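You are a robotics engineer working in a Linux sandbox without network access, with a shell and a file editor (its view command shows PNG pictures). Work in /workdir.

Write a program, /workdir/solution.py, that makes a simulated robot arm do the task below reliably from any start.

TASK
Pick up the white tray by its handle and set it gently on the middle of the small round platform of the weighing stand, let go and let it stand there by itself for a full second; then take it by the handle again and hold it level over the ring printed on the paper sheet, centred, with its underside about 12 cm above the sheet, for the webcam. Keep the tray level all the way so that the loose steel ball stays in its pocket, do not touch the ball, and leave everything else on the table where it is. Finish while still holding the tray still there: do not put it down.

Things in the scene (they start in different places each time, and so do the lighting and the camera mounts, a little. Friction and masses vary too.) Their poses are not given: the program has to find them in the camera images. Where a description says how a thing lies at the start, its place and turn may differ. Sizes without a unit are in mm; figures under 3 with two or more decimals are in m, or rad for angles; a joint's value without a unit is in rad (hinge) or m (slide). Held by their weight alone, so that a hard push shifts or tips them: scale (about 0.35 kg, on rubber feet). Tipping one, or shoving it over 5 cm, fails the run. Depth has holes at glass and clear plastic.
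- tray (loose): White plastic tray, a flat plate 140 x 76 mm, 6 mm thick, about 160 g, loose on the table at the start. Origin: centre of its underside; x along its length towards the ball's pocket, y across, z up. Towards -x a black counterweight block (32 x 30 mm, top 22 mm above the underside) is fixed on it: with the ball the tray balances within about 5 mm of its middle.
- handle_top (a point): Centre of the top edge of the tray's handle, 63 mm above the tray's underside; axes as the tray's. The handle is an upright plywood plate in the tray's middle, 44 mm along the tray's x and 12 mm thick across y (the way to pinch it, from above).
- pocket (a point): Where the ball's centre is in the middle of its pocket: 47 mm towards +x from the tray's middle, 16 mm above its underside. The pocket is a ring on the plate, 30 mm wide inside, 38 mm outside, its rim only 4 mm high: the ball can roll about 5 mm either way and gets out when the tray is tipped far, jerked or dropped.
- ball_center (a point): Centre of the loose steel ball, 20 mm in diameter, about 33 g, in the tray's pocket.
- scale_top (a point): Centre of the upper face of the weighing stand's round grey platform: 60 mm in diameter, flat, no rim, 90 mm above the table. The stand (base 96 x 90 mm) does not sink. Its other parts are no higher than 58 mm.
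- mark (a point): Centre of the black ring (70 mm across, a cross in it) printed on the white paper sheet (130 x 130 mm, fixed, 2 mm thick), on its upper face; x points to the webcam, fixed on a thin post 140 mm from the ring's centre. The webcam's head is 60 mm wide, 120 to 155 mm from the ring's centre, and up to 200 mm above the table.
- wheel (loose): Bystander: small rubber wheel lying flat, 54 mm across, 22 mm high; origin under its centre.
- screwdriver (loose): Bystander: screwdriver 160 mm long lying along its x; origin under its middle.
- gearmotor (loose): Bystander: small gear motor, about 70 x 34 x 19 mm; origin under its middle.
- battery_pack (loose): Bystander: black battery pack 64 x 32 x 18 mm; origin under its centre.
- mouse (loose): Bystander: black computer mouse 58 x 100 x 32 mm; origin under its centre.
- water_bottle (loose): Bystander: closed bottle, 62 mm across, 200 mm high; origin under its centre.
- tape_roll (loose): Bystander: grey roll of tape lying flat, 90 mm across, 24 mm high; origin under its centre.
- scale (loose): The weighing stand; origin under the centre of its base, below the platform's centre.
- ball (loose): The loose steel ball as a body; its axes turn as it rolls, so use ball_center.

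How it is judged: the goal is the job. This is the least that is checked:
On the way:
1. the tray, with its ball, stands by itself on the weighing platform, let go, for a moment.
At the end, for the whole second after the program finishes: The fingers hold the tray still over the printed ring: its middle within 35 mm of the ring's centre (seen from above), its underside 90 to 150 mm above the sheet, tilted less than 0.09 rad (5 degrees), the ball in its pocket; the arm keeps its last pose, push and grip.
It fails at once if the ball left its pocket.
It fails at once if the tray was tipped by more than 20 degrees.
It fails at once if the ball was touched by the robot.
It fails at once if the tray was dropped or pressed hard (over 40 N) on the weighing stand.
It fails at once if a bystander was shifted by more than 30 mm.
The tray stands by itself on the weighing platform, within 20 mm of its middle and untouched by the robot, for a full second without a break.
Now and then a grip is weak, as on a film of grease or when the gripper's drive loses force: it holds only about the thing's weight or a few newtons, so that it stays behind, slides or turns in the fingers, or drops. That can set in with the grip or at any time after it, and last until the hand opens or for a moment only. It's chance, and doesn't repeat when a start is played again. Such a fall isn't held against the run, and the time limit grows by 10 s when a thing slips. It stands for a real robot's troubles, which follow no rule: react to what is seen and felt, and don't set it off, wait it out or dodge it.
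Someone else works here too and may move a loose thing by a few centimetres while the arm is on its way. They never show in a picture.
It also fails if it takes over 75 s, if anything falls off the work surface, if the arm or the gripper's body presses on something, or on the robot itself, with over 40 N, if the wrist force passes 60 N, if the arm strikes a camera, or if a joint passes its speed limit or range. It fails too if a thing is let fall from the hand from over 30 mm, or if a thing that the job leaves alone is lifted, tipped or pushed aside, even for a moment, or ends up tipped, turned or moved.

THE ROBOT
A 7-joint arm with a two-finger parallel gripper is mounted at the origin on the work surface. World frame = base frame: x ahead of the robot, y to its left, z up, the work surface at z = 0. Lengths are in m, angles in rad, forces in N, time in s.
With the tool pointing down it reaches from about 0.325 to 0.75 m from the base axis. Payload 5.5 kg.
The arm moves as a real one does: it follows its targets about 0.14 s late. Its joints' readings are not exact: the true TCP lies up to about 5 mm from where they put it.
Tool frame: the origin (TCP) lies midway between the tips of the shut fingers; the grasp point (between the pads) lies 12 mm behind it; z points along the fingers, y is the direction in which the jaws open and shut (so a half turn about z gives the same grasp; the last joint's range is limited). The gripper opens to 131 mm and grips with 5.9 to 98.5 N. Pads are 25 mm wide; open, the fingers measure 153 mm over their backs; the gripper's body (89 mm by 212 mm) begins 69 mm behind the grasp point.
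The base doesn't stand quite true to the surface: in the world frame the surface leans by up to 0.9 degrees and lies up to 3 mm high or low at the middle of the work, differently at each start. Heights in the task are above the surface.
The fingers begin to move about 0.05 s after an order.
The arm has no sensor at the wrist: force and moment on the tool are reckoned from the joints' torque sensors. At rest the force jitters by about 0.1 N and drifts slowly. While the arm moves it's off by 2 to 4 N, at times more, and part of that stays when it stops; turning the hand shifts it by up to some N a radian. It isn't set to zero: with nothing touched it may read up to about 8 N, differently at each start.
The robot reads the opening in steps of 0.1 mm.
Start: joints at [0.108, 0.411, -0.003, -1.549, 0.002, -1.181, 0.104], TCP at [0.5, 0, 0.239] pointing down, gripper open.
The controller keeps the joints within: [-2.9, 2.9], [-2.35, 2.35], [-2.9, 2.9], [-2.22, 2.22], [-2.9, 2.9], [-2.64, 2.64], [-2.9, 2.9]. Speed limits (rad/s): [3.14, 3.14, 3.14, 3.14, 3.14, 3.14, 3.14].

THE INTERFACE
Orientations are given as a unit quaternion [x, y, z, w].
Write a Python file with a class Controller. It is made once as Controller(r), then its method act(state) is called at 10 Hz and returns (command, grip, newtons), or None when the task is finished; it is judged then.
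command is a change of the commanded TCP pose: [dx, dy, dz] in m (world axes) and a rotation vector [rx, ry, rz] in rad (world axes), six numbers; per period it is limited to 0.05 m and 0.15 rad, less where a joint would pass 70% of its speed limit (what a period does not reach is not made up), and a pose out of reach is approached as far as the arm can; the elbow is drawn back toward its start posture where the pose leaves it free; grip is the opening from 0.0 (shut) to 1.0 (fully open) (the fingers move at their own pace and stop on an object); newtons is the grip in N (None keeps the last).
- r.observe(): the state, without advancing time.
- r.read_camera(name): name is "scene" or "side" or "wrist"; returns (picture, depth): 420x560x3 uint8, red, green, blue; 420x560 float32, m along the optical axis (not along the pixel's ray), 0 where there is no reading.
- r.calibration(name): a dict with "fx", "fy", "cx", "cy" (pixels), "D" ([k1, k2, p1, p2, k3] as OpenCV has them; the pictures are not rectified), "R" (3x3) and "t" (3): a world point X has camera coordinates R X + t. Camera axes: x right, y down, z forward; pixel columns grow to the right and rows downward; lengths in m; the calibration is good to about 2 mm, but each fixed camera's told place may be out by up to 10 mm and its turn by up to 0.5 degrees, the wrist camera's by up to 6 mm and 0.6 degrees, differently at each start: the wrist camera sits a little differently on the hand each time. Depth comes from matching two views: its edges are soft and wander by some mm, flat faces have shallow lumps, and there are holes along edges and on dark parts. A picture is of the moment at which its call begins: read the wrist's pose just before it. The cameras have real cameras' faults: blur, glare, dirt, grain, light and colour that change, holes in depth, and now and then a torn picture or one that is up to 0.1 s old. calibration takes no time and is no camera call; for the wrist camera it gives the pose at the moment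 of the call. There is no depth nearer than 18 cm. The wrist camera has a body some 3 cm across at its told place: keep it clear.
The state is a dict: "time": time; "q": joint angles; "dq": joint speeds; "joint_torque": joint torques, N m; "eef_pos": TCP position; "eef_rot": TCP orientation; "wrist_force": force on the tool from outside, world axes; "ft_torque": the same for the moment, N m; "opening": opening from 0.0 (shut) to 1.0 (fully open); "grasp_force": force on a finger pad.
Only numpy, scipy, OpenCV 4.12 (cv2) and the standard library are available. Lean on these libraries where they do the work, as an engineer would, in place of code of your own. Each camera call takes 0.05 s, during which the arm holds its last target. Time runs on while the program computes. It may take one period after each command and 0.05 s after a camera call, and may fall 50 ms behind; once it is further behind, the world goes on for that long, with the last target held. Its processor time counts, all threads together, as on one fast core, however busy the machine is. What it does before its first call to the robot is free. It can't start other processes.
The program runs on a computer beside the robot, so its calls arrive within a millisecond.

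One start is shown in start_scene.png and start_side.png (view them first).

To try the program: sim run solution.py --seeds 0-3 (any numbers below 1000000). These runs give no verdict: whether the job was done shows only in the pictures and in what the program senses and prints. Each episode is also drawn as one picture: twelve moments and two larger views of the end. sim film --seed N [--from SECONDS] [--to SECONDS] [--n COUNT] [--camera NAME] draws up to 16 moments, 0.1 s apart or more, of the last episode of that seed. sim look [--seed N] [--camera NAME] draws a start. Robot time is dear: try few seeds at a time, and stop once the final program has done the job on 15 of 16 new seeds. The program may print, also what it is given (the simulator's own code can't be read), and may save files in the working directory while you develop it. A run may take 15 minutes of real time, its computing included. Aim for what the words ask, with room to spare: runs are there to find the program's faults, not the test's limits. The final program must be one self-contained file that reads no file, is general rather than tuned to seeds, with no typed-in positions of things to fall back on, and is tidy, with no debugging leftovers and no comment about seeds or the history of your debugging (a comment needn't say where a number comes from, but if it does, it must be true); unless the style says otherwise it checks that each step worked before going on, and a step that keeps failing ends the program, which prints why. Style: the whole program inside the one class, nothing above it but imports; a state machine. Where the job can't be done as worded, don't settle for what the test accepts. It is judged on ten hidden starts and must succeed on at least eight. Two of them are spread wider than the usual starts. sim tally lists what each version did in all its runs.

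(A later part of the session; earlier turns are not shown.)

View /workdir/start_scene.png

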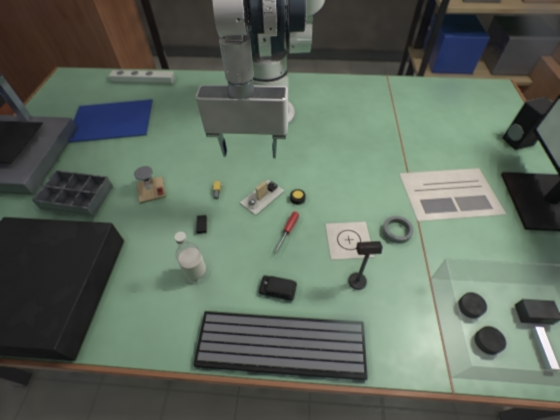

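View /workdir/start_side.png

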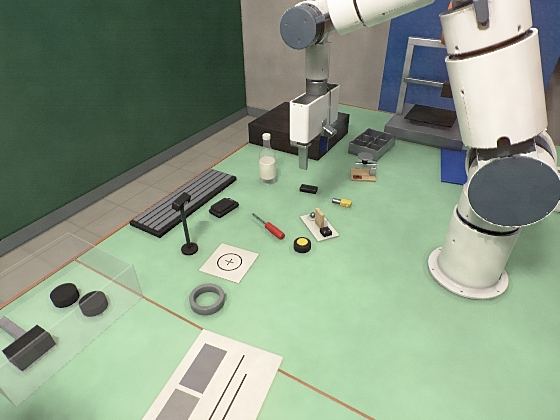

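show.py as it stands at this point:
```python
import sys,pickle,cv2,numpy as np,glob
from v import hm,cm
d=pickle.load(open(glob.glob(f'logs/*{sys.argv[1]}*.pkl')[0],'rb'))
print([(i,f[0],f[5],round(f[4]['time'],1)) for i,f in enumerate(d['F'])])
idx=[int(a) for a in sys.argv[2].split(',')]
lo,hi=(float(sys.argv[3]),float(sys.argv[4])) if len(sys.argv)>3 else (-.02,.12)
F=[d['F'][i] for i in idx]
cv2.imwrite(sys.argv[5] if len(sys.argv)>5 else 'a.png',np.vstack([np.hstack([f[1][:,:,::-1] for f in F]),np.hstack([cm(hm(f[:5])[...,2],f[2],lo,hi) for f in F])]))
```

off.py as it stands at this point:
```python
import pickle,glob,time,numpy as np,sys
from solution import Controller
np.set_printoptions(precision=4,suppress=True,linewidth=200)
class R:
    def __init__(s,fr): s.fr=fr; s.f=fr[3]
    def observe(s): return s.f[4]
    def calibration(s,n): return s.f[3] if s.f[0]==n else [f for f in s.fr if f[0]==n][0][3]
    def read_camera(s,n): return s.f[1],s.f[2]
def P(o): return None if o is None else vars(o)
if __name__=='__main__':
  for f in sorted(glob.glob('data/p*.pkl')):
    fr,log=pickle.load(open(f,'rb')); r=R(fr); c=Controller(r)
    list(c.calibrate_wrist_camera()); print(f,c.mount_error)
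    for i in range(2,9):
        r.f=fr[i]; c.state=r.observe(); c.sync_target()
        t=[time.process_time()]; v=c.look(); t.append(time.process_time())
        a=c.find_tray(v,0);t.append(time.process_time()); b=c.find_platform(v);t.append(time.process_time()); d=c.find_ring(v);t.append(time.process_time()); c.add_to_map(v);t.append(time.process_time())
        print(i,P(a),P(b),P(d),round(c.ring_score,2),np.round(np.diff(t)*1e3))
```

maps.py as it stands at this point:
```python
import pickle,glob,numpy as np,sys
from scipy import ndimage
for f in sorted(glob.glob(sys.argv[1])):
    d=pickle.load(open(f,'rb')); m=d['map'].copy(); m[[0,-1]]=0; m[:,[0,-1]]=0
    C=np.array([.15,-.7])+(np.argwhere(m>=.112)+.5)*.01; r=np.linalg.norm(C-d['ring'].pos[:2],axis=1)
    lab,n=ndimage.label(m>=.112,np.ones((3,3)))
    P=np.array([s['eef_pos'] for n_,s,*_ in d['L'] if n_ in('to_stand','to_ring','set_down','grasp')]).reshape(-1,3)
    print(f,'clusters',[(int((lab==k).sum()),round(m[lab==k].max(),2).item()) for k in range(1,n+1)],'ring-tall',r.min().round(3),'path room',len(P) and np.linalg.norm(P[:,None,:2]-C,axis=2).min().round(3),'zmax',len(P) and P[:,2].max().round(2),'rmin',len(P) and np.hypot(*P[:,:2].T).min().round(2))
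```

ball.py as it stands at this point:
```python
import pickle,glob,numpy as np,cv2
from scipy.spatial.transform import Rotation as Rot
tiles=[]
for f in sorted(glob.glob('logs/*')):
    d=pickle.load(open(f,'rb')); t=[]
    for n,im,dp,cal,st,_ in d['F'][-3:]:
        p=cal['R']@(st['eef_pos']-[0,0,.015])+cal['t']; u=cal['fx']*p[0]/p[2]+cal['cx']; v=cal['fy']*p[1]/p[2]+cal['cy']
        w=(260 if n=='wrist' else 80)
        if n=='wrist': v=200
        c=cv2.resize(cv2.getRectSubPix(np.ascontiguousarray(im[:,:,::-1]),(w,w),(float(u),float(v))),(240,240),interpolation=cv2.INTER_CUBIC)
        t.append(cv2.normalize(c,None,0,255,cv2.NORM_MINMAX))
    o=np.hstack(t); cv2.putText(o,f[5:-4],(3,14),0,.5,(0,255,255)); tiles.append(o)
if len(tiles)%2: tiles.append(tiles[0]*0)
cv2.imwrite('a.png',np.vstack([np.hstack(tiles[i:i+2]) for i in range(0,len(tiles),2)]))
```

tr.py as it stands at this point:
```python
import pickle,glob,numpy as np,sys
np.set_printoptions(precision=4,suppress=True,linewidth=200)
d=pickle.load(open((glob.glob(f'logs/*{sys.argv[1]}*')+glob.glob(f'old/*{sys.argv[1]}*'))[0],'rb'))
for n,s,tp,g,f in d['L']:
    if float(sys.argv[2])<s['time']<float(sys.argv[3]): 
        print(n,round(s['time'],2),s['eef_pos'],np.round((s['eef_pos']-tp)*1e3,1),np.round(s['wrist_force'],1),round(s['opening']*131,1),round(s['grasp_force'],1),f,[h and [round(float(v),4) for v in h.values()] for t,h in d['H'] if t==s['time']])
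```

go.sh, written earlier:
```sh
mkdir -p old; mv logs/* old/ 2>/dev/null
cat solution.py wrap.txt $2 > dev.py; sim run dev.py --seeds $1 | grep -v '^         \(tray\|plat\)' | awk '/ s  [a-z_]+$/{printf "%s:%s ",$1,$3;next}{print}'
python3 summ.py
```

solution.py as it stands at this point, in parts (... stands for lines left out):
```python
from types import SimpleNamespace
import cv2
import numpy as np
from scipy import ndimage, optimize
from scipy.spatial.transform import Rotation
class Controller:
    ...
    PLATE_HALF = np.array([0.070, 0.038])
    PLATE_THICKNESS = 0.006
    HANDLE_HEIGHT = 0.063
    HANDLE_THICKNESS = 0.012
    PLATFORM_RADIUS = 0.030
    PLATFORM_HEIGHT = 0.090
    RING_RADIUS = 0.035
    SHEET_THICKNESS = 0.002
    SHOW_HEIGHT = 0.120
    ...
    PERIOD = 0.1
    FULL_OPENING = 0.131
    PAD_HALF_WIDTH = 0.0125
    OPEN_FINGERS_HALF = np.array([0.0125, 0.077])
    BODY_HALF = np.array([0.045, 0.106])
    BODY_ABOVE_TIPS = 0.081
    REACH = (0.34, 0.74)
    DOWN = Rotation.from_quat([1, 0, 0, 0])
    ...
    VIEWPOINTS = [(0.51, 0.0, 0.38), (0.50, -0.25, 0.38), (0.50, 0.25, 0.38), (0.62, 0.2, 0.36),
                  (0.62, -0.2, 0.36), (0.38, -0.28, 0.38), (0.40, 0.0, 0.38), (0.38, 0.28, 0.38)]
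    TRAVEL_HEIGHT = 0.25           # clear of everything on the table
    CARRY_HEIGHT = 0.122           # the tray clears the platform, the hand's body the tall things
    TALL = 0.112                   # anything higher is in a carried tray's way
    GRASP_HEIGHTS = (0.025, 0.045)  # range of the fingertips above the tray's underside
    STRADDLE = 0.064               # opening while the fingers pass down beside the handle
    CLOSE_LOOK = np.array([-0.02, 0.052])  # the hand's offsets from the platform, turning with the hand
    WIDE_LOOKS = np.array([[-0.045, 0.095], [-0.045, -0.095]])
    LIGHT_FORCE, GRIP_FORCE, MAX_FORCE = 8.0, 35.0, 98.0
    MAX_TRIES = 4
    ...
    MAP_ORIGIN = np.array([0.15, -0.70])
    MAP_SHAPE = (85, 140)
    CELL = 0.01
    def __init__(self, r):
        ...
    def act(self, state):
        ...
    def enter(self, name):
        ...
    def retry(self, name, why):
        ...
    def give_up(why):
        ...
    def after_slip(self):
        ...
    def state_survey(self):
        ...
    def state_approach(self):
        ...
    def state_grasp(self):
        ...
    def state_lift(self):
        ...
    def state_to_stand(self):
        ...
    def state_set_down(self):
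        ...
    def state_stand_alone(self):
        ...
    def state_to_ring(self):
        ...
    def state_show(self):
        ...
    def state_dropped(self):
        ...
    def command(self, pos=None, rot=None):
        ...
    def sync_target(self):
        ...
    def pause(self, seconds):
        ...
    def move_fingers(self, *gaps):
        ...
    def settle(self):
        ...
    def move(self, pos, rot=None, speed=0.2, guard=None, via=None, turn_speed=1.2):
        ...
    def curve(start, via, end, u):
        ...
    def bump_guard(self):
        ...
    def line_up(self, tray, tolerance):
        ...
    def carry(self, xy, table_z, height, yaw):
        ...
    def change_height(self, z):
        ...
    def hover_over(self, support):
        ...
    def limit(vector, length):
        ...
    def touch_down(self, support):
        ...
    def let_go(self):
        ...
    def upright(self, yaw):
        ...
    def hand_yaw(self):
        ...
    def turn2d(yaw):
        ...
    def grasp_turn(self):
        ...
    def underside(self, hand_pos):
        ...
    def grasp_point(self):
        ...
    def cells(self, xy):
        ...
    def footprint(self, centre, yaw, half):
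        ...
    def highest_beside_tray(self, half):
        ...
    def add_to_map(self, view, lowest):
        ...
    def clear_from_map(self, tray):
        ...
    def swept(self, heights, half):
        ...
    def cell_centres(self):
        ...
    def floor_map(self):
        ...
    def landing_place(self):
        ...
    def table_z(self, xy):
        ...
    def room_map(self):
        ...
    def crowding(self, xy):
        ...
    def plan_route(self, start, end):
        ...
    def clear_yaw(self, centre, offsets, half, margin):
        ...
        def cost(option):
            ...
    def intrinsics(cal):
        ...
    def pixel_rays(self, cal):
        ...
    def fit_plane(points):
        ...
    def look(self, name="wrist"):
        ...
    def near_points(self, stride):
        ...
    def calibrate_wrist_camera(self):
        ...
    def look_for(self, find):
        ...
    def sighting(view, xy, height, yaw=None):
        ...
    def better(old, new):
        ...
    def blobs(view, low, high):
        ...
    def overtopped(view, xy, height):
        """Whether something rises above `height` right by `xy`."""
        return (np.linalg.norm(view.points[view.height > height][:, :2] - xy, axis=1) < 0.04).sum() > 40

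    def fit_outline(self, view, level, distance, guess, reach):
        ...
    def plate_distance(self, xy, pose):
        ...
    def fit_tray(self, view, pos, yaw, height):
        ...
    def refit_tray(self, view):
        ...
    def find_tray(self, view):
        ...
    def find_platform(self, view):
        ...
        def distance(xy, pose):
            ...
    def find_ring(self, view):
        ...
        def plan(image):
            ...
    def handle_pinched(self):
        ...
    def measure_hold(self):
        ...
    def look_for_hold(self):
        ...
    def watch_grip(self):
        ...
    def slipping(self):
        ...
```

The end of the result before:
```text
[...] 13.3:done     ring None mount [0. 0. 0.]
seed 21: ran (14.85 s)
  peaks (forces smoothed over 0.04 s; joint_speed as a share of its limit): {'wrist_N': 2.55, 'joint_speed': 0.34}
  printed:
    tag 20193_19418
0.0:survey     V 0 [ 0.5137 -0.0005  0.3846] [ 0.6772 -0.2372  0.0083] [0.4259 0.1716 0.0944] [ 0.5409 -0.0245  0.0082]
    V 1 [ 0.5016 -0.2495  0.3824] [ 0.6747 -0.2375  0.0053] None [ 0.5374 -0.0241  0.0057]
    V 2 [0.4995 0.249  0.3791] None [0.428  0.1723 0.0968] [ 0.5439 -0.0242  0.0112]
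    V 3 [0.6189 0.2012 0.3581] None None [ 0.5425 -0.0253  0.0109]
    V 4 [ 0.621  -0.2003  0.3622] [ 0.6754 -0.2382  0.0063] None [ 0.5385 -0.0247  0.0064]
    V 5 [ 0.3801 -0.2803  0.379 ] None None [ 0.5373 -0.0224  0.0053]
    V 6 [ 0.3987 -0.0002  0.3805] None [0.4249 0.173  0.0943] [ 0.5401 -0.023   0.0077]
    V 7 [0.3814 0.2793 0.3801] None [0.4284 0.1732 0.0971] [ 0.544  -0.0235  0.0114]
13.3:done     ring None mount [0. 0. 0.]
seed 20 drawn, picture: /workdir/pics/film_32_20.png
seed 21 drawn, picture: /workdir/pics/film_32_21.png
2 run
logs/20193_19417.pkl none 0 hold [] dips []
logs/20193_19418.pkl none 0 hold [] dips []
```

```bash
cd /workdir; python3 show.py 19417 7,3 >/dev/null; python3 show.py 19418 4,1 -.02 .22 b.png > /dev/null; python3 - <<'E'
from off import *
d=pickle.load(open(glob.glob('logs/*19417*')[0],'rb')); fr=d['F']; r=R(fr); c=Controller(r)
r.f=fr[7]; c.state=r.observe(); c.sync_target(); v=c.look()
for b in c.blobs(v,.05,.075): print(b,c.overtopped(v,b[0],.078),c.fit_tray(v,b[0],b[3],0))
E
```

View /workdir/a.png

View /workdir/b.png

```text
  6.3 s  survey
(array([0.4074, 0.3523]), 0.042468544006347655, 0.012880864143371583, np.float64(0.1441850228002463)) True namespace(pos=array([0.4073, 0.3518, 0.0006]), height=np.float64(0.0003598257892521682), yaw=np.float64(0.14502377814192743), aside=np.float64(0.08530974105309269))
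```

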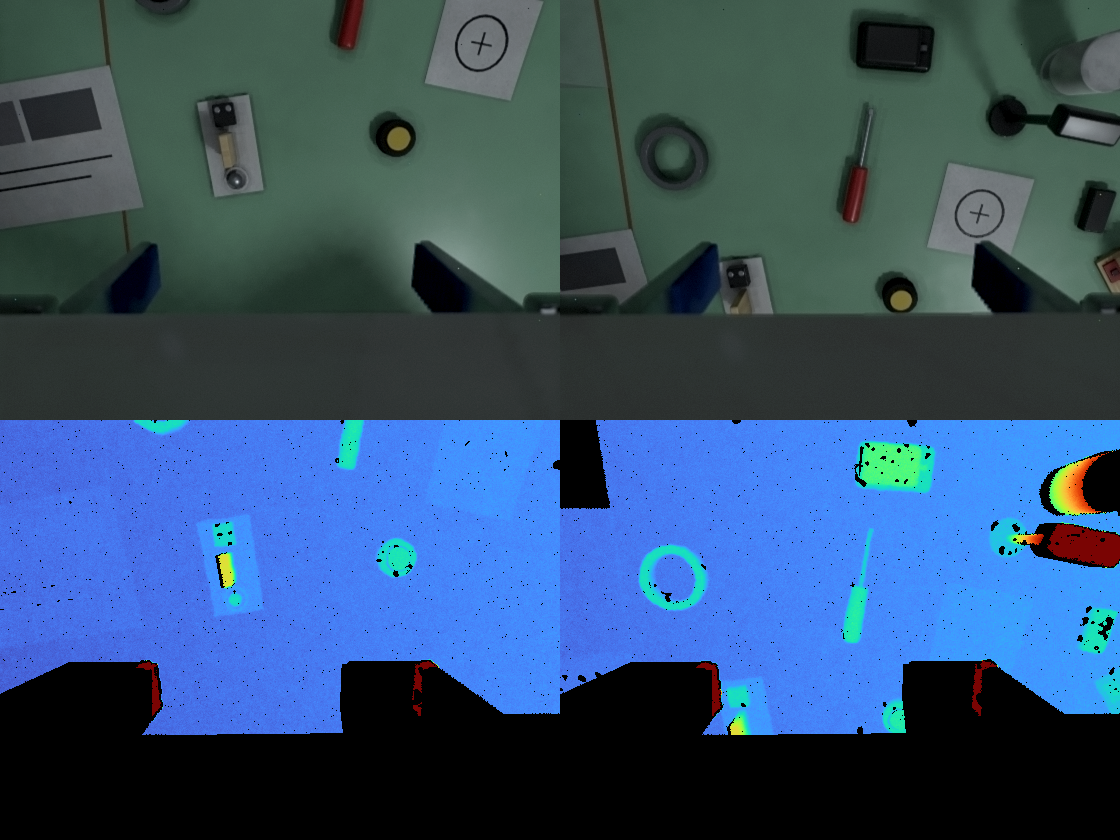

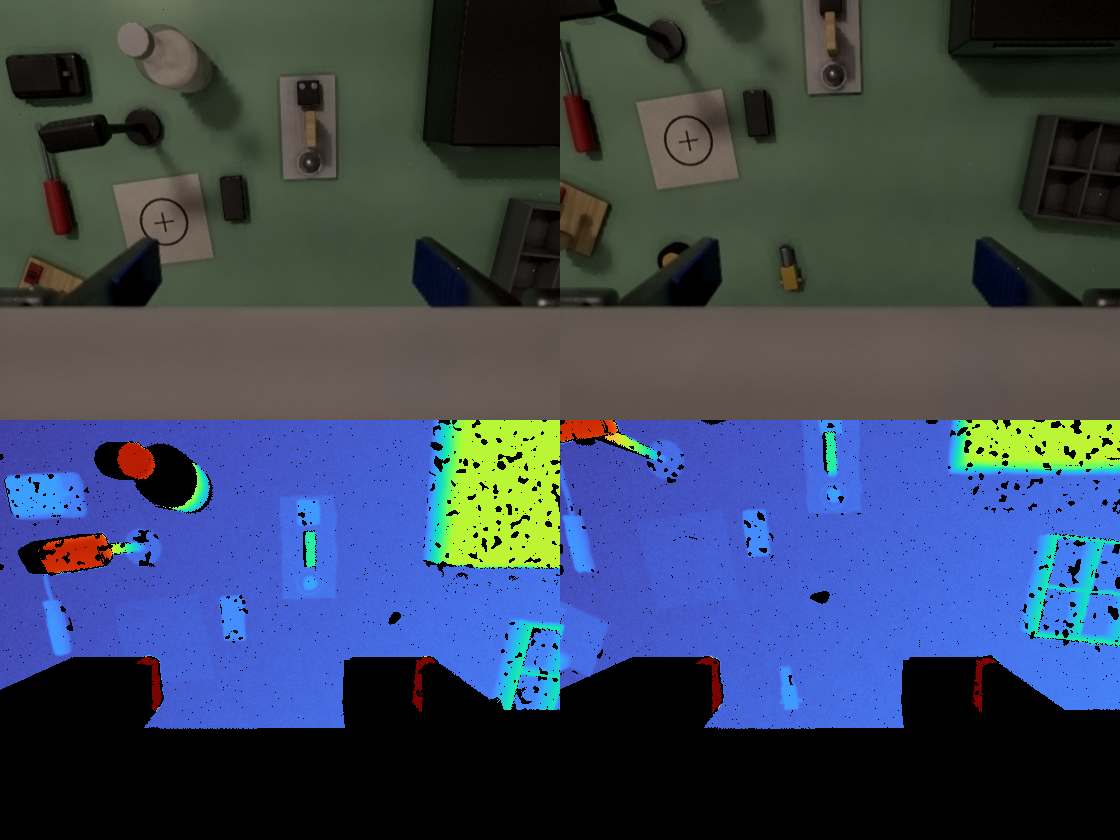

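```bash
cd /workdir; python3 - <<'E'
s=open('solution.py').read()
def rep(a,b):
    global s
    assert s.count(a)==1,a
    s=s.replace(a,b)
rep('''        """Whether something rises above `height` right by `xy`."""
        return (np.linalg.norm(view.points[view.height > height][:, :2] - xy, axis=1) < 0.04).sum() > 40
''','''        """Whether something other than the fingers rises above `height` right by `xy`."""
        higher = view.points[(view.height > height) & (view.depth > 0.23)][:, :2]
        return (np.linalg.norm(higher - xy, axis=1) < 0.04).sum() > 40
''')
open('solution.py','w').write(s)
E
cat >> maps.py <<'E'
    from scipy.spatial.transform import Rotation as Rot
    best=9
    for n_,s,*_ in d['L']:
        if s['eef_pos'][2]<.135:
            q=np.abs((C-s['eef_pos'][:2])@Rot.from_quat(s['eef_rot']).as_matrix()[:2,:2])-[.045,.106]; best=min(best,np.linalg.norm(np.maximum(q,0),axis=1).min())
    print('    body room',round(best,3))
E
bash go.sh 20-27; python3 maps.py 'logs/*'; python3 ball.py
```

View /workdir/a.png

```text
seed 20: ran (33.15 s)
  peaks (forces smoothed over 0.04 s; joint_speed as a share of its limit): {'wrist_N': 6.38, 'joint_speed': 0.3}; upsets: ['scale was moved 26 mm at 17.5 s']
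  printed:
    tag 20268_21769
0.0:survey 5.3:approach 10.3:grasp 11.7:lift 12.8:to_stand 20.4:set_down 24.4:stand_alone       it stands 1.0 mm from the platform's middle
25.8:grasp 27.1:lift 28.4:to_ring 31.2:show 31.6:done     ring [ 0.5466 -0.0006  0.0017] mount [-0.0009  0.0013 -0.0052]
seed 21: ran (35.35 s)
  peaks (forces smoothed over 0.04 s; joint_speed as a share of its limit): {'wrist_N': 8.03, 'joint_speed': 0.3}
  printed:
    tag 20268_21766
0.0:survey 5.3:approach 11.9:grasp 13.2:lift 14.4:to_stand 21.9:set_down 26.8:stand_alone       it stands 1.4 mm from the platform's middle
28.1:grasp 29.5:lift 30.7:to_ring 33.5:show 33.9:done     ring [ 0.5399 -0.0231  0.0033] mount [ 0.0011  0.0014 -0.0049]
seed 22: ran (34.85 s)
  peaks (forces smoothed over 0.04 s; joint_speed as a share of its limit): {'wrist_N': 4.32, 'joint_speed': 0.3}
  printed:
    tag 20269_21768
0.0:survey 5.3:approach 11.6:grasp 12.9:lift 14.2:to_stand 21.9:set_down 25.3:stand_alone       it stands 0.4 mm from the platform's middle
26.6:grasp 28.4:lift 29.6:to_ring 33.0:show 33.4:done     ring [ 0.4792  0.0478 -0.0009] mount [-0.0028  0.0019 -0.0011]
seed 23: ran (35.85 s)
  peaks (forces smoothed over 0.04 s; joint_speed as a share of its limit): {'wrist_N': 6.09, 'joint_speed': 0.33}; upsets: ['scale was moved 27 mm at 8.9 s']
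  printed:
    tag 20269_21765
0.0:survey 5.3:approach 11.4:grasp 12.8:lift 13.9:to_stand       setback: the stand was not where expected
20.8:to_stand 22.4:set_down 26.9:stand_alone       it stands 1.0 mm from the platform's middle
28.1:grasp 29.6:lift 30.8:to_ring 34.0:show 34.4:done     ring [ 0.4425 -0.2743  0.0066] mount [-0.0026  0.0019 -0.007 ]
seed 24: ran (32.3 s)
  peaks (forces smoothed over 0.04 s; joint_speed as a share of its limit): {'wrist_N': 13.79, 'joint_speed': 0.4}; upsets: ['scale was moved 35 mm at 7.1 s']
  printed:
    tag 20467_15998
0.0:survey 5.3:approach 10.1:grasp 11.4:lift 12.7:to_stand 16.6:set_down 20.2:stand_alone       it stands 2.3 mm from the platform's middle
21.5:grasp 23.3:lift       setback: the grip gave way
23.3:set_down 24.6:grasp 26.0:lift 27.2:to_ring 30.4:show 30.8:done     ring [ 0.5829 -0.1942 -0.0017] mount [ 0.0039 -0.0036 -0.0004]
seed 25: ran (34.67 s, 0.17 s of it while the program computed)
  peaks (forces smoothed over 0.04 s; joint_speed as a share of its limit): {'wrist_N': 5.09, 'joint_speed': 0.5}
  printed:
    tag 20477_17522
0.1:survey 5.5:approach 12.3:grasp 13.6:lift 14.8:to_stand 20.1:set_down 24.5:stand_alone       it stands 0.4 mm from the platform's middle
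25.8:grasp 27.2:lift 28.4:to_ring 32.8:show 33.2:done     ring [0.502  0.3509 0.0019] mount [-0.0032 -0.0029 -0.0028]
seed 26: ran (43.85 s, 0.05 s of it while the program computed)
  peaks (forces smoothed over 0.04 s; joint_speed as a share of its limit): {'wrist_N': 4.35, 'joint_speed': 0.47}
  printed:
    tag 20480_17869
0.1:survey 5.4:approach 10.8:grasp 12.2:lift 13.4:to_stand 18.6:set_down 22.1:stand_alone       it stands 0.9 mm from the platform's middle
23.4:grasp 25.2:lift 26.4:to_ring       setback: the grip gave way
29.4:set_down 34.0:grasp 35.9:lift 37.1:to_ring 42.0:show 42.4:done     ring [ 0.6006  0.292  -0.0032] mount [-0.0058 -0.0003 -0.0038]
seed 27: ran (34.07 s, 0.17 s of it while the program computed)
  peaks (forces smoothed over 0.04 s; joint_speed as a share of its limit): {'wrist_N': 11.25, 'joint_speed': 0.34}; upsets: ['scale was moved 32 mm at 7.2 s']
  printed:
    tag 20482_17894
0.1:survey 5.5:approach 10.4:grasp 11.7:lift 12.9:to_stand       setback: the stand was not where expected
18.9:to_stand 20.5:set_down 25.2:stand_alone       it stands 2.3 mm from the platform's middle
26.5:grasp 27.9:lift 29.1:to_ring 32.2:show 32.6:done     ring [ 0.4423 -0.2263 -0.0016] mount [-0.0004  0.0048 -0.0016]
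seed 20 drawn, picture: /workdir/pics/film_40_20.png
seed 21 drawn, picture: /workdir/pics/film_40_21.png
seed 22 drawn, picture: /workdir/pics/film_40_22.png
seed 23 drawn, picture: /workdir/pics/film_40_23.png
seed 24 drawn, picture: /workdir/pics/film_40_24.png
seed 25 drawn, picture: /workdir/pics/film_40_25.png
seed 26 drawn, picture: /workdir/pics/film_40_26.png
seed 27 drawn, picture: /workdir/pics/film_40_27.png
8 run
logs/20268_21766.pkl none 0 hold [[0.0181, 0.0193], [0.008, 0.0205]] dips []
logs/20268_21769.pkl none 0 hold [[0.0189, 0.0204], [-0.0074, 0.0089]] dips []
logs/20269_21765.pkl none 0 hold [[0.0178, 0.0187], [-0.0156, -0.0001]] dips []
logs/20269_21768.pkl none 0 hold [[0.0183, 0.0229], [-0.0096, 0.0077]] dips []
logs/20467_15998.pkl none 0 hold [[0.0189, 0.0237], [-0.0171, -0.0063]] dips []
logs/20477_17522.pkl none 0 hold [[0.0193, 0.0205], [0.0032, 0.0164]] dips []
logs/20480_17869.pkl none 0 hold [[0.0186, 0.0247], [0.011, 0.0483]] dips [('set_down', 29.4, 11.0, 98.0)]
logs/20482_17894.pkl none 0 hold [[0.0188, 0.0195], [-0.0185, -0.0074]] dips []
logs/20268_21766.pkl clusters [(32, 0.2), (10, 0.2)] ring-tall 0.116 path room 0.119 zmax 0.15 rmin 0.45
    body room 0.064
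logs/20268_21769.pkl clusters [(31, 0.2), (9, 0.2)] ring-tall 0.119 path room 0.121 zmax 0.15 rmin 0.42
    body room 0.208
logs/20269_21765.pkl clusters [(28, 0.2), (8, 0.2)] ring-tall 0.122 path room 0.122 zmax 0.15 rmin 0.47
    body room 0.235
logs/20269_21768.pkl clusters [(30, 0.2), (8, 0.2)] ring-tall 0.118 path room 0.119 zmax 0.15 rmin 0.46
    body room 0.078
logs/20467_15998.pkl clusters [(18, 0.2), (8, 0.21)] ring-tall 0.132 path room 0.135 zmax 0.15 rmin 0.42
    body room 0.24
logs/20477_17522.pkl clusters [(29, 0.2), (11, 0.2)] ring-tall 0.118 path room 0.119 zmax 0.15 rmin 0.38
    body room 0.17
logs/20480_17869.pkl clusters [(23, 0.2), (8, 0.2)] ring-tall 0.124 path room 0.125 zmax 0.15 rmin 0.55
    body room 0.156
logs/20482_17894.pkl clusters [(33, 0.2), (9, 0.2)] ring-tall 0.113 path room 0.113 zmax 0.15 rmin 0.42
    body room 0.181
```

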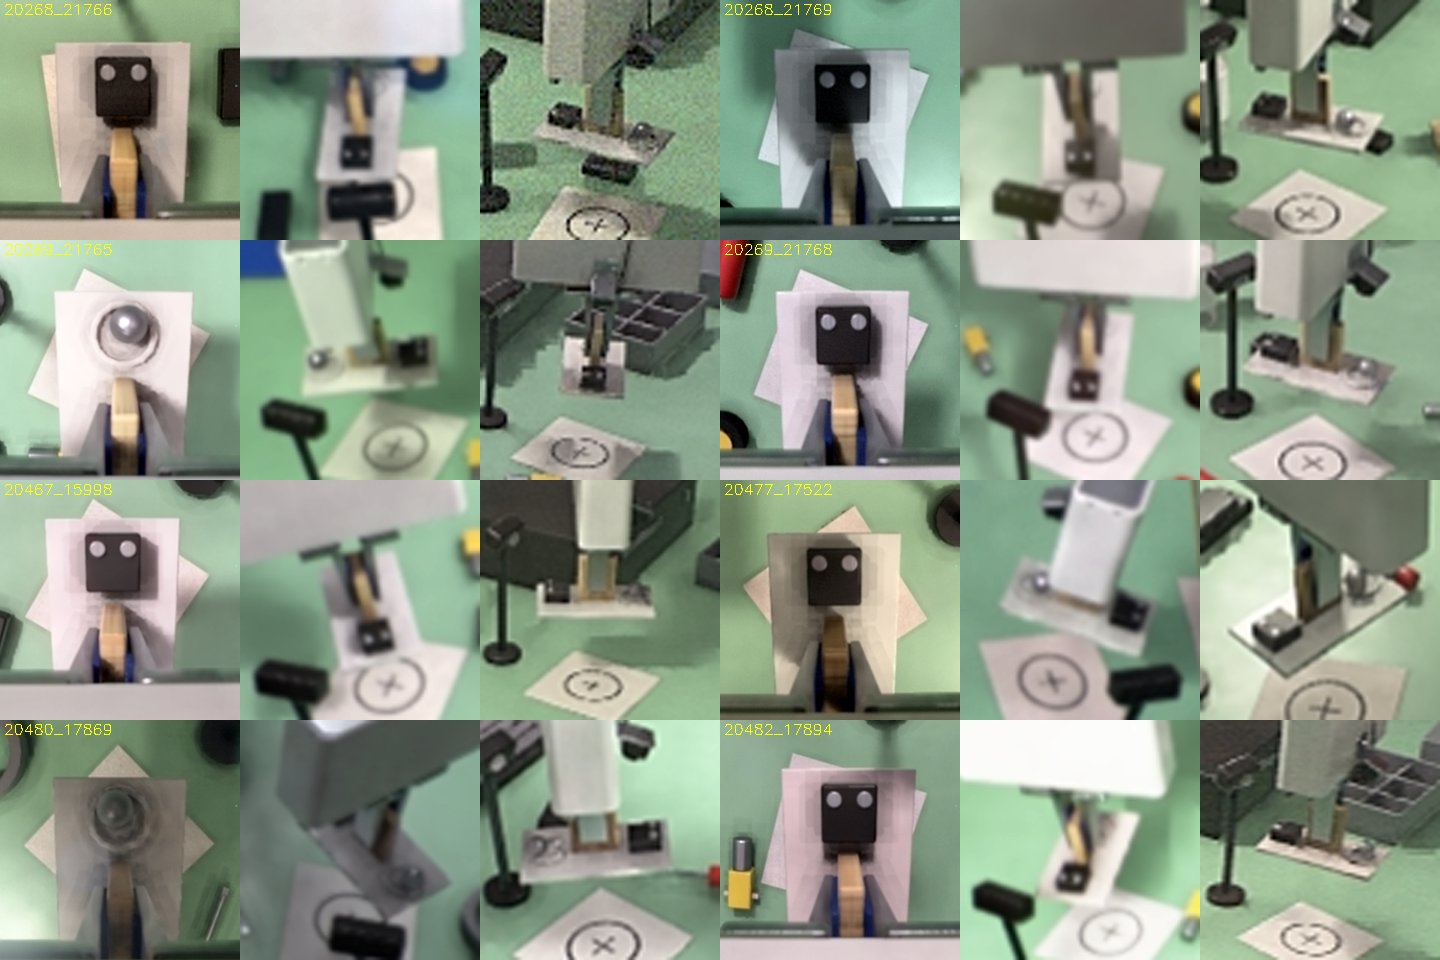

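```bash
cd /workdir; python3 tr.py 17869 29 34.2; echo; python3 tr.py 21768 23.5 29|grep -v stand_alone; echo;  python3 tr.py 15998 18.2 26.4|grep -v stand_alone
```

```text
to_ring 29.05 [ 0.547  -0.1819  0.1427] [ -5.2 -52.8   0.3] [ 3.4 -1.2 -3. ] 11.9 35.0 35.0 [[0.0195, 0.017]]
to_ring 29.2 [ 0.55   -0.1562  0.1427] [ -5.6 -56.1   0.3] [ 2.3 -1.3 -2.6] 11.9 35.0 35.0 [[0.0194, 0.0198]]
set_down 29.35 [ 0.5532 -0.1289  0.1428] [ -4.7 -51.7   8.3] [ 0.3 -0.  -1. ] 12.0 11.0 98.0 [[0.0244, 0.0432], [0.0246, 0.0434], [0.0245, 0.0433]]
set_down 29.6 [ 0.5563 -0.0998  0.1426] [ -2.9 -38.   22.7] [ 0.9 -5.1 -2.6] 11.6 98.0 98.0 [[0.0246, 0.0409]]
set_down 29.75 [ 0.56   -0.0786  0.1384] [  0.8 -24.   38.3] [ 1.5 -0.2 -1.5] 11.6 98.0 98.0 [[0.0246, 0.0402]]
set_down 29.9 [ 0.5599 -0.0607  0.1215] [ 1.8 -3.3 41.7] [-1.   0.6 -1.8] 11.6 98.0 98.0 [[0.0246, 0.0413]]
set_down 30.05 [ 0.5589 -0.0541  0.1008] [ 1.9 10.  33.7] [-1.3  0.2 -1.7] 11.6 98.0 98.0 [[0.0246, 0.0423]]
set_down 30.2 [ 0.5571 -0.0564  0.0807] [ 0.9 11.8 21.5] [ 0.8 -2.3 -2.6] 11.6 98.0 98.0 [[0.0247, 0.0399]]
set_down 30.35 [ 0.5567 -0.0614  0.0677] [ 1.   9.4 13.3] [ 0.2 -0.7 -1.9] 11.6 98.0 98.0 [[0.0245, 0.0459]]
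set_down 30.5 [ 0.5561 -0.0674  0.0598] [ 0.7  5.  13. ] [ 1.7 -1.2 -0.7] 11.6 98.0 98.0 [[0.0247, 0.0407]]
set_down 30.65 [ 0.5562 -0.0704  0.0547] [ 0.9  3.  12.6] [ 1.1 -1.5  0.5] 11.6 98.0 98.0 [[0.0245, 0.0441]]
set_down 30.8 [ 0.5553 -0.072   0.0472] [0.1 2.  8.1] [ 0.5 -1.2 -0.1] 11.6 98.0 98.0 [[0.0247, 0.0391]]
set_down 30.95 [ 0.5552 -0.0732  0.0423] [0.1 1.2 4.9] [ 0.3 -1.6 -0.3] 11.6 98.0 98.0 [[0.0246, 0.0413]]
set_down 31.1 [ 0.5553 -0.074   0.0394] [0.2 0.6 3.2] [ 0.1 -1.5 -0.6] 11.6 98.0 98.0 [[0.0246, 0.0396]]
set_down 31.25 [ 0.5553 -0.0746  0.0376] [0.3 0.1 2.1] [ 1.  -2.4 -0.6] 11.6 98.0 98.0 [[0.0246, 0.0419]]
set_down 31.4 [ 0.5553 -0.0752  0.0364] [ 0.3 -0.3  1.4] [ 1.3 -2.2 -0.7] 11.6 98.0 98.0 [[0.0246, 0.0421]]
set_down 31.55 [ 0.5552 -0.0757  0.0357] [ 0.2 -0.9  0.7] [ 1.6 -1.9 -0.7] 11.6 98.0 8.0 [[0.0245, 0.0439]]
set_down 31.7 [ 0.555  -0.0759  0.0352] [-0.  -1.   0.1] [ 1.7 -2.  -0.6] 12.0 8.0 8.0 []
set_down 31.8 [ 0.5548 -0.0758  0.0351] [-0.2 -1.   1. ] [ 1.7 -2.1 -0.3] 12.0 8.0 8.0 [[0.0243, 0.0483]]
set_down 31.95 [ 0.5545 -0.0761  0.0349] [-0.6 -1.2  1.8] [ 2.1 -2.1 -0.4] 12.0 8.0 8.0 [[0.0245, 0.0438]]
set_down 32.1 [ 0.5544 -0.0763  0.0339] [-0.7 -1.4  1.6] [ 1.9 -1.8 -0.6] 12.0 8.0 8.0 [[0.0246, 0.041]]
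set_down 32.25 [ 0.5544 -0.0757  0.0329] [-0.6 -0.8  1.2] [ 2.  -1.9 -0.9] 12.0 8.0 8.0 [[0.0245, 0.0424]]
set_down 32.4 [ 0.5545 -0.0751  0.0322] [-0.5 -0.2  0.9] [ 1.7 -2.  -0.8] 12.0 8.0 8.0 [[0.0246, 0.0426]]
set_down 32.55 [ 0.5545 -0.0749  0.0315] [-0.6 -0.1  0.7] [ 1.3 -2.1 -0.3] 12.0 8.0 8.0 [[0.0245, 0.0447]]
set_down 32.7 [ 0.5544 -0.0749  0.031 ] [-0.6 -0.   0.6] [ 1.2 -1.9 -0.3] 12.0 8.0 8.0 [[0.0245, 0.0423]]
set_down 32.85 [ 0.5543 -0.0749  0.0305] [-0.7 -0.   0.5] [ 1.3 -1.7 -0.2] 12.0 8.0 8.0 [[0.0246, 0.0405]]
set_down 33.0 [ 0.5543 -0.0749  0.0302] [-0.7 -0.   0.6] [ 0.8 -1.7  1.1] 12.0 8.0 8.0 [[0.0244, 0.0435]]
set_down 33.15 [ 0.555  -0.0749  0.03  ] [-0.  -0.1  0.9] [ 0.6 -2.   1.8] 12.0 8.0 8.0 [[0.0245, 0.0417]]
set_down 33.3 [ 0.5551 -0.075   0.0297] [ 0.1 -0.2 -0.7] [ 1.  -2.3  2.2] 12.0 8.0 8.0 [[0.0245, 0.038]]
set_down 33.45 [ 0.5551 -0.075   0.0293] [ 0.1 -0.1 -1.1] [ 1.1 -2.3  1.5] 12.0 8.0 8.0 []
set_down 33.55 [ 0.5553 -0.0748  0.0294] [ 0.3  0.  -1. ] [ 1.5 -2.2  0.6] 12.0 8.0 8.0 []
set_down 33.65 [ 0.5556 -0.0748  0.0296] [ 0.6  0.1 -0.7] [ 1.8 -2.3  1.5] 13.2 0.0 8.0 []
set_down 33.75 [ 0.5557 -0.0749  0.0297] [ 0.7 -0.  -0.7] [ 1.7 -2.3  1.3] 16.4 0.0 8.0 []
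set_down 33.85 [ 0.5555 -0.0749  0.0298] [ 0.4 -0.  -0.5] [ 1.7 -2.1  1.4] 22.1 0.0 8.0 []
grasp 33.95 [ 0.5552 -0.0749  0.0299] [ 0.2 -0.  -0.5] [ 2.  -2.1  1.1] 30.6 0.0 8.0 []
grasp 34.05 [ 0.5552 -0.0749  0.03  ] [ 0.1 -0.  -0.4] [ 2.1 -2.2  1.1] 42.2 0.0 8.0 []
grasp 34.15 [ 0.5551 -0.0749  0.0301] [ 0.1 -0.  -0.3] [ 2.1 -2.1  1.1] 43.7 0.0 8.0 []

set_down 23.65 [0.4822 0.3544 0.1173] [-0.3  0.2  1.5] [-2.3 -1.5 -4.2] 11.9 34.9 35.0 [[0.0184, 0.0051]]
set_down 23.8 [0.4823 0.3542 0.1162] [-0.2 -0.   0.5] [-1.8 -1.8 -4.2] 11.9 34.9 8.0 [[0.0184, 0.0069]]
set_down 23.95 [0.4823 0.354  0.1156] [-0.2 -0.2 -0.1] [-1.6 -1.8 -4.2] 12.0 8.0 8.0 []
set_down 24.05 [0.4823 0.354  0.1155] [-0.2 -0.2  0.3] [-1.7 -1.7 -4. ] 12.0 8.0 8.0 [[0.0185, 0.0051]]
set_down 24.2 [0.4825 0.3539 0.1157] [ 0.  -0.3  0.9] [-2.3 -1.6 -2.1] 12.0 8.0 8.0 [[0.0229, -0.0007]]
set_down 24.35 [0.4828 0.3539 0.1153] [ 0.3 -0.3  1. ] [-2.1 -1.4 -1.8] 12.0 8.0 8.0 [[0.0226, -0.0011]]
set_down 24.5 [0.4827 0.3539 0.1146] [ 0.2 -0.3  0.6] [-1.9 -1.2 -1.5] 12.0 8.0 8.0 [[0.0219, -0.0034]]
set_down 24.65 [0.4825 0.3538 0.1141] [ 0.1 -0.4 -1. ] [-1.8 -0.6 -1.5] 12.0 8.0 8.0 [[0.0213, 0.0018]]
set_down 24.8 [0.4826 0.3536 0.1138] [ 0.1 -0.6 -1.4] [-1.8 -0.5 -1.6] 12.0 8.0 8.0 []
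set_down 24.9 [0.4826 0.3536 0.1138] [ 0.1 -0.6 -1.4] [-2.1 -0.7 -1.8] 12.0 8.0 8.0 []
set_down 25.0 [0.4825 0.3534 0.1138] [ 0.1 -0.8 -1.4] [-2.1 -1.3 -2.1] 13.2 0.0 8.0 []
set_down 25.1 [0.4827 0.3533 0.1139] [ 0.2 -0.9 -1.3] [-2.2 -1.3 -2.2] 16.4 0.0 8.0 []
set_down 25.2 [0.4822 0.3531 0.1138] [-0.2 -1.1 -1.4] [-2.3 -1.5 -2.4] 22.1 0.0 8.0 []
grasp 26.6 [0.4822 0.3538 0.1145] [-0.2 -0.4 -0.7] [-1.8 -1.3 -2.3] 44.0 0.0 8.0 []
grasp 26.75 [0.4823 0.3538 0.1145] [-0.2 -0.4 -0.7] [-1.8 -1.4 -2.3] 44.0 0.0 8.0 []
grasp 26.85 [0.4821 0.354  0.1145] [-0.4 -0.3 -0.7] [-1.8 -1.2 -2.1] 44.0 0.0 8.0 []
grasp 26.95 [0.482  0.3539 0.1145] [-0.5 -0.3 -0.7] [-1.8 -1.4 -2.4] 44.0 0.0 8.0 []
grasp 27.05 [0.482  0.3538 0.1146] [-0.1 -0.   0.3] [-1.8 -1.4 -2.4] 44.0 0.0 8.0 []
grasp 27.2 [0.4821 0.3538 0.1148] [-0.2 -0.1  1.7] [-2.  -1.5 -2.5] 44.0 0.0 8.0 []
grasp 27.3 [0.4822 0.3539 0.1149] [-0.4 -0.2  3. ] [-1.9 -1.6 -2.5] 44.0 0.0 8.0 []
grasp 27.4 [0.4822 0.3539 0.115 ] [-0.4 -0.2  3.3] [-1.8 -1.8 -2.5] 44.0 0.0 8.0 []
grasp 27.5 [0.4831 0.3548 0.1149] [0.5 0.7 3.2] [-1.9 -2.  -2.5] 44.0 0.0 35.0 []
grasp 27.6 [0.4837 0.3554 0.1149] [1.1 1.3 3.3] [-1.8 -2.1 -2.6] 38.9 0.0 35.0 []
grasp 27.7 [0.484  0.3556 0.1149] [1.4 1.5 3.3] [-2.  -2.  -2.6] 26.2 0.0 35.0 []
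grasp 27.8 [0.4841 0.3558 0.1149] [1.5 1.6 3.2] [-2.  -1.9 -2.9] 22.3 0.0 35.0 []
grasp 27.9 [0.484  0.3557 0.1143] [1.4 1.6 2.6] [-1.9 -2.2 -2.8] 19.3 0.0 35.0 []
grasp 28.0 [0.4832 0.3551 0.1131] [0.6 0.9 1.4] [-1.6 -2.3 -2.9] 16.3 0.0 35.0 []
grasp 28.1 [0.4829 0.3547 0.1125] [0.3 0.5 0.9] [-1.2 -2.7 -2.3] 13.2 0.3 35.0 []
grasp 28.2 [0.483  0.3545 0.1126] [0.4 0.4 0.9] [-1.1 -2.4 -1.3] 11.9 34.9 35.0 []
grasp 28.3 [0.483  0.3545 0.1126] [0.4 0.4 0.9] [-1.2 -2.8 -0.5] 11.9 34.9 35.0 []
lift 28.4 [0.483  0.3545 0.1125] [0.4 0.4 0.5] [-1.5 -2.6 -0.2] 11.9 33.9 35.0 [[0.0196, 0.0044], [0.0197, 0.0031]]
lift 28.6 [0.4832 0.3545 0.1121] [ 0.6  0.4 -1.3] [-1.4 -1.8  0.3] 11.9 33.7 35.0 [[0.0194, 0.0025]]
lift 28.75 [0.4832 0.3545 0.1121] [ 0.5  0.4 -4. ] [-0.8 -1.5  0.2] 11.9 33.7 35.0 [[0.0193, 0.002]]
lift 28.9 [0.483  0.3544 0.1121] [ 0.4  0.3 -7.1] [ 0.  -0.8 -1.1] 11.9 33.7 35.0 [[0.0193, -0.0004]]

set_down 18.25 [0.4207 0.0252 0.1202] [-0.1 -0.   1.8] [ 0.1 -0.3  0.2] 11.9 35.0 35.0 [[0.0198, -0.0107]]
set_down 18.4 [0.4205 0.0248 0.1192] [-0.2 -0.3  1.2] [ 0.4 -0.5 -0.2] 11.9 35.0 35.0 [[0.0198, -0.0117]]
set_down 18.55 [0.4206 0.0256 0.1182] [-0.2  0.5  0.3] [ 0.5 -0.2  0. ] 11.9 35.0 8.0 [[0.0198, -0.0096]]
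set_down 18.7 [0.4205 0.0257 0.1177] [-0.2  0.6 -0.2] [ 1.  -0.4  0.1] 12.0 8.0 8.0 []
set_down 18.8 [0.4206 0.0258 0.1177] [-0.2  0.7  0.3] [ 1.2 -0.5  0. ] 12.0 8.0 8.0 [[0.0198, -0.0094]]
set_down 18.95 [0.4207 0.0258 0.1178] [-0.1  0.7  0.8] [ 1.  -0.8  2.3] 12.0 8.0 8.0 [[0.0237, -0.0074]]
set_down 19.1 [0.4208 0.0259 0.1172] [0.1 0.7 0.7] [ 1.1 -0.7  2.6] 12.0 8.0 8.0 [[0.0234, -0.0095]]
set_down 19.25 [0.4207 0.0258 0.1167] [-0.1  0.7  0.5] [ 1.2 -0.9  2.8] 12.0 8.0 8.0 [[0.0228, -0.011]]
set_down 19.4 [0.4207 0.0258 0.1163] [-0.1  0.7  0.5] [ 1.4 -1.6  2.9] 12.0 8.0 8.0 [[0.0223, -0.0094]]
set_down 19.55 [0.4206 0.0258 0.1159] [-0.1  0.7 -1.1] [ 1.2 -1.4  3. ] 12.0 8.0 8.0 [[0.022, -0.0105]]
set_down 19.7 [0.4206 0.0259 0.1155] [-0.2  0.7 -1.4] [ 1.4 -1.6  2.6] 12.0 8.0 8.0 []
set_down 19.8 [0.4205 0.0259 0.1155] [-0.2  0.8 -1.4] [ 1.2 -1.4  2.6] 12.0 8.0 8.0 []
set_down 19.9 [0.4205 0.0259 0.1155] [-0.3  0.8 -1.5] [ 1.  -1.1  2.3] 13.2 0.0 8.0 []
set_down 20.0 [0.4202 0.0259 0.1155] [-0.5  0.8 -1.4] [ 1.2 -1.2  2.3] 16.4 0.0 8.0 []
set_down 20.1 [0.4199 0.0259 0.1155] [-0.9  0.7 -1.5] [ 1.3 -1.   2.2] 22.1 0.0 8.0 []
grasp 21.5 [0.4205 0.0261 0.1166] [-0.3  0.9 -0.4] [ 0.8 -1.3  1.2] 44.0 0.0 8.0 []
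grasp 21.65 [0.4205 0.0261 0.1166] [-0.2  0.9 -0.4] [ 0.8 -1.3  1.2] 44.0 0.0 8.0 []
grasp 21.75 [0.4205 0.0261 0.1166] [-0.3  0.9 -0.4] [ 0.8 -1.3  1.3] 44.0 0.0 8.0 []
grasp 21.85 [0.4205 0.0261 0.1166] [-0.3  0.9 -0.4] [ 0.8 -1.2  1.2] 44.0 0.0 8.0 []
grasp 21.95 [0.4205 0.0261 0.1166] [0.1 0.  0.4] [ 0.8 -1.2  1.2] 44.0 0.0 8.0 []
grasp 22.1 [0.4205 0.0261 0.1166] [0.7 0.1 1.9] [ 0.8 -1.2  1.2] 44.0 0.0 8.0 []
grasp 22.2 [0.4205 0.0261 0.1166] [1.3 0.1 3.4] [ 0.7 -1.1  1.3] 44.0 0.0 8.0 []
grasp 22.3 [0.4206 0.0261 0.1166] [1.5 0.1 3.8] [ 0.5 -1.3  1.4] 44.0 0.0 8.0 []
grasp 22.4 [0.4224 0.0263 0.1166] [3.4 0.3 3.8] [ 0.3 -1.   1.3] 44.0 0.0 35.0 []
grasp 22.5 [0.4214 0.026  0.1159] [2.4 0.  3.1] [-0.  -0.4  1.7] 38.9 0.0 35.0 []
grasp 22.6 [0.4205 0.0258 0.1148] [ 1.5 -0.1  2. ] [ 0.2 -0.3  1.7] 26.2 0.0 35.0 []
grasp 22.7 [0.4199 0.0261 0.1139] [0.9 0.2 1.1] [ 0.4 -0.   1.6] 22.3 0.0 35.0 []
grasp 22.8 [0.4196 0.026  0.1134] [0.5 0.  0.6] [ 0.3 -0.3  1.5] 19.3 0.0 35.0 []
grasp 22.9 [0.4194 0.0259 0.1131] [ 0.3 -0.   0.3] [ 0.4 -0.   1.4] 16.3 0.0 35.0 []
grasp 23.0 [0.4193 0.0259 0.113 ] [ 0.2 -0.   0.2] [ 0.6 -0.3  1.6] 13.2 0.3 35.0 []
grasp 23.1 [0.4194 0.0257 0.113 ] [ 0.3 -0.3  0.2] [ 0.4 -0.3  2.9] 11.9 35.0 35.0 []
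grasp 23.2 [0.4194 0.0257 0.113 ] [ 0.3 -0.3  0.2] [ 0.5 -0.1  3.4] 11.9 35.0 35.0 []
set_down 23.3 [0.4194 0.0257 0.1129] [ 0.3 -0.3  0.1] [0.7 0.1 2.5] 12.0 8.3 8.0 [[0.0189, -0.0102], [0.0191, -0.0169], [0.019, -0.0138], [0.019, -0.0138]]
set_down 23.6 [0.4193 0.0257 0.1128] [ 0.2 -0.3  0. ] [0.5 0.1 2.2] 12.0 8.0 8.0 []
set_down 23.7 [0.4193 0.0257 0.1128] [ 0.2 -0.3  0.4] [0.6 0.1 2.2] 12.0 8.0 8.0 [[0.019, -0.0156]]
set_down 23.85 [0.4192 0.0258 0.1128] [ 0.2 -0.2  0.8] [ 1.2 -0.6  3.1] 12.0 8.0 8.0 [[0.019, -0.016]]
set_down 24.0 [0.4193 0.0258 0.1127] [ 0.2 -0.2 -0.5] [ 0.  -0.9  9.3] 12.0 8.0 8.0 [[0.0191, -0.0165]]
set_down 24.15 [0.4193 0.0257 0.1127] [ 0.2 -0.2 -0.5] [-1.2 -0.3 15.2] 12.0 8.0 8.0 []
set_down 24.25 [0.4193 0.0257 0.1127] [ 0.2 -0.2 -0.5] [-1.1 -0.7 15. ] 12.0 8.0 8.0 []
set_down 24.35 [0.4188 0.0261 0.1121] [-0.3  0.2 -1.1] [ 0.6 -0.3  0.9] 13.2 0.2 8.0 []
set_down 24.45 [0.4192 0.0261 0.1124] [ 0.1  0.1 -0.8] [0.4 0.1 1.6] 16.4 0.0 8.0 []
set_down 24.55 [0.419  0.0261 0.1123] [-0.1  0.1 -0.9] [0.8 0.  1.3] 22.1 0.0 8.0 []
grasp 24.65 [0.4188 0.0262 0.1122] [-0.3  0.2 -1. ] [0.7 0.3 0.9] 30.6 0.0 8.0 []
grasp 24.75 [0.4186 0.0261 0.1123] [-0.5  0.2 -1. ] [0.8 0.4 1.1] 42.2 0.0 8.0 []
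grasp 24.85 [0.4185 0.0261 0.1123] [-0.6  0.1 -0.9] [1.  0.4 1.1] 43.7 0.0 8.0 []
grasp 24.95 [0.4183 0.0261 0.1123] [-0.8  0.1 -1. ] [1.  0.3 1.1] 44.0 0.0 8.0 []
grasp 25.05 [0.4182 0.0261 0.1123] [0. 0. 0.] [1.  0.3 1. ] 44.0 0.0 35.0 []
grasp 25.2 [0.4182 0.0261 0.1123] [-0. -0.  0.] [1.1 0.3 1.1] 38.9 0.0 35.0 []
grasp 25.3 [0.4182 0.026  0.1123] [-0.1 -0.   0. ] [1.1 0.3 1.1] 26.2 0.0 35.0 []
grasp 25.4 [0.4182 0.026  0.1123] [-0.1 -0.   0. ] [1.2 0.2 1.1] 22.3 0.0 35.0 []
grasp 25.5 [0.4181 0.026  0.1123] [-0.1 -0.   0. ] [1.2 0.2 1.1] 19.3 0.0 35.0 []
grasp 25.6 [0.4181 0.0258 0.1124] [-0.1 -0.3  0.2] [1.  0.3 0.9] 16.3 0.0 35.0 []
grasp 25.7 [0.4187 0.0258 0.113 ] [ 0.5 -0.3  0.7] [0.8 0.4 1.2] 13.2 0.0 35.0 []
grasp 25.8 [0.419  0.0258 0.1132] [ 0.7 -0.3  0.9] [0.4 0.1 1.7] 11.9 35.0 35.0 []
grasp 25.9 [0.419  0.0258 0.1132] [ 0.8 -0.3  0.9] [0.5 0.  1.5] 11.9 35.0 35.0 []
lift 26.0 [0.419  0.0258 0.1132] [ 0.8 -0.3  0.7] [0.5 0.2 1.4] 11.9 35.0 35.0 [[0.0195, -0.0164], [0.0195, -0.017]]
lift 26.2 [0.419  0.0258 0.1132] [ 0.8 -0.3 -0.8] [0.6 0.3 1.4] 11.9 35.0 35.0 [[0.0191, -0.0106]]
lift 26.35 [0.419  0.0258 0.1134] [ 0.8 -0.2 -3.2] [ 0.8  0.2 -0.6] 11.9 35.0 35.0 [[0.0193, -0.0128]]
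```

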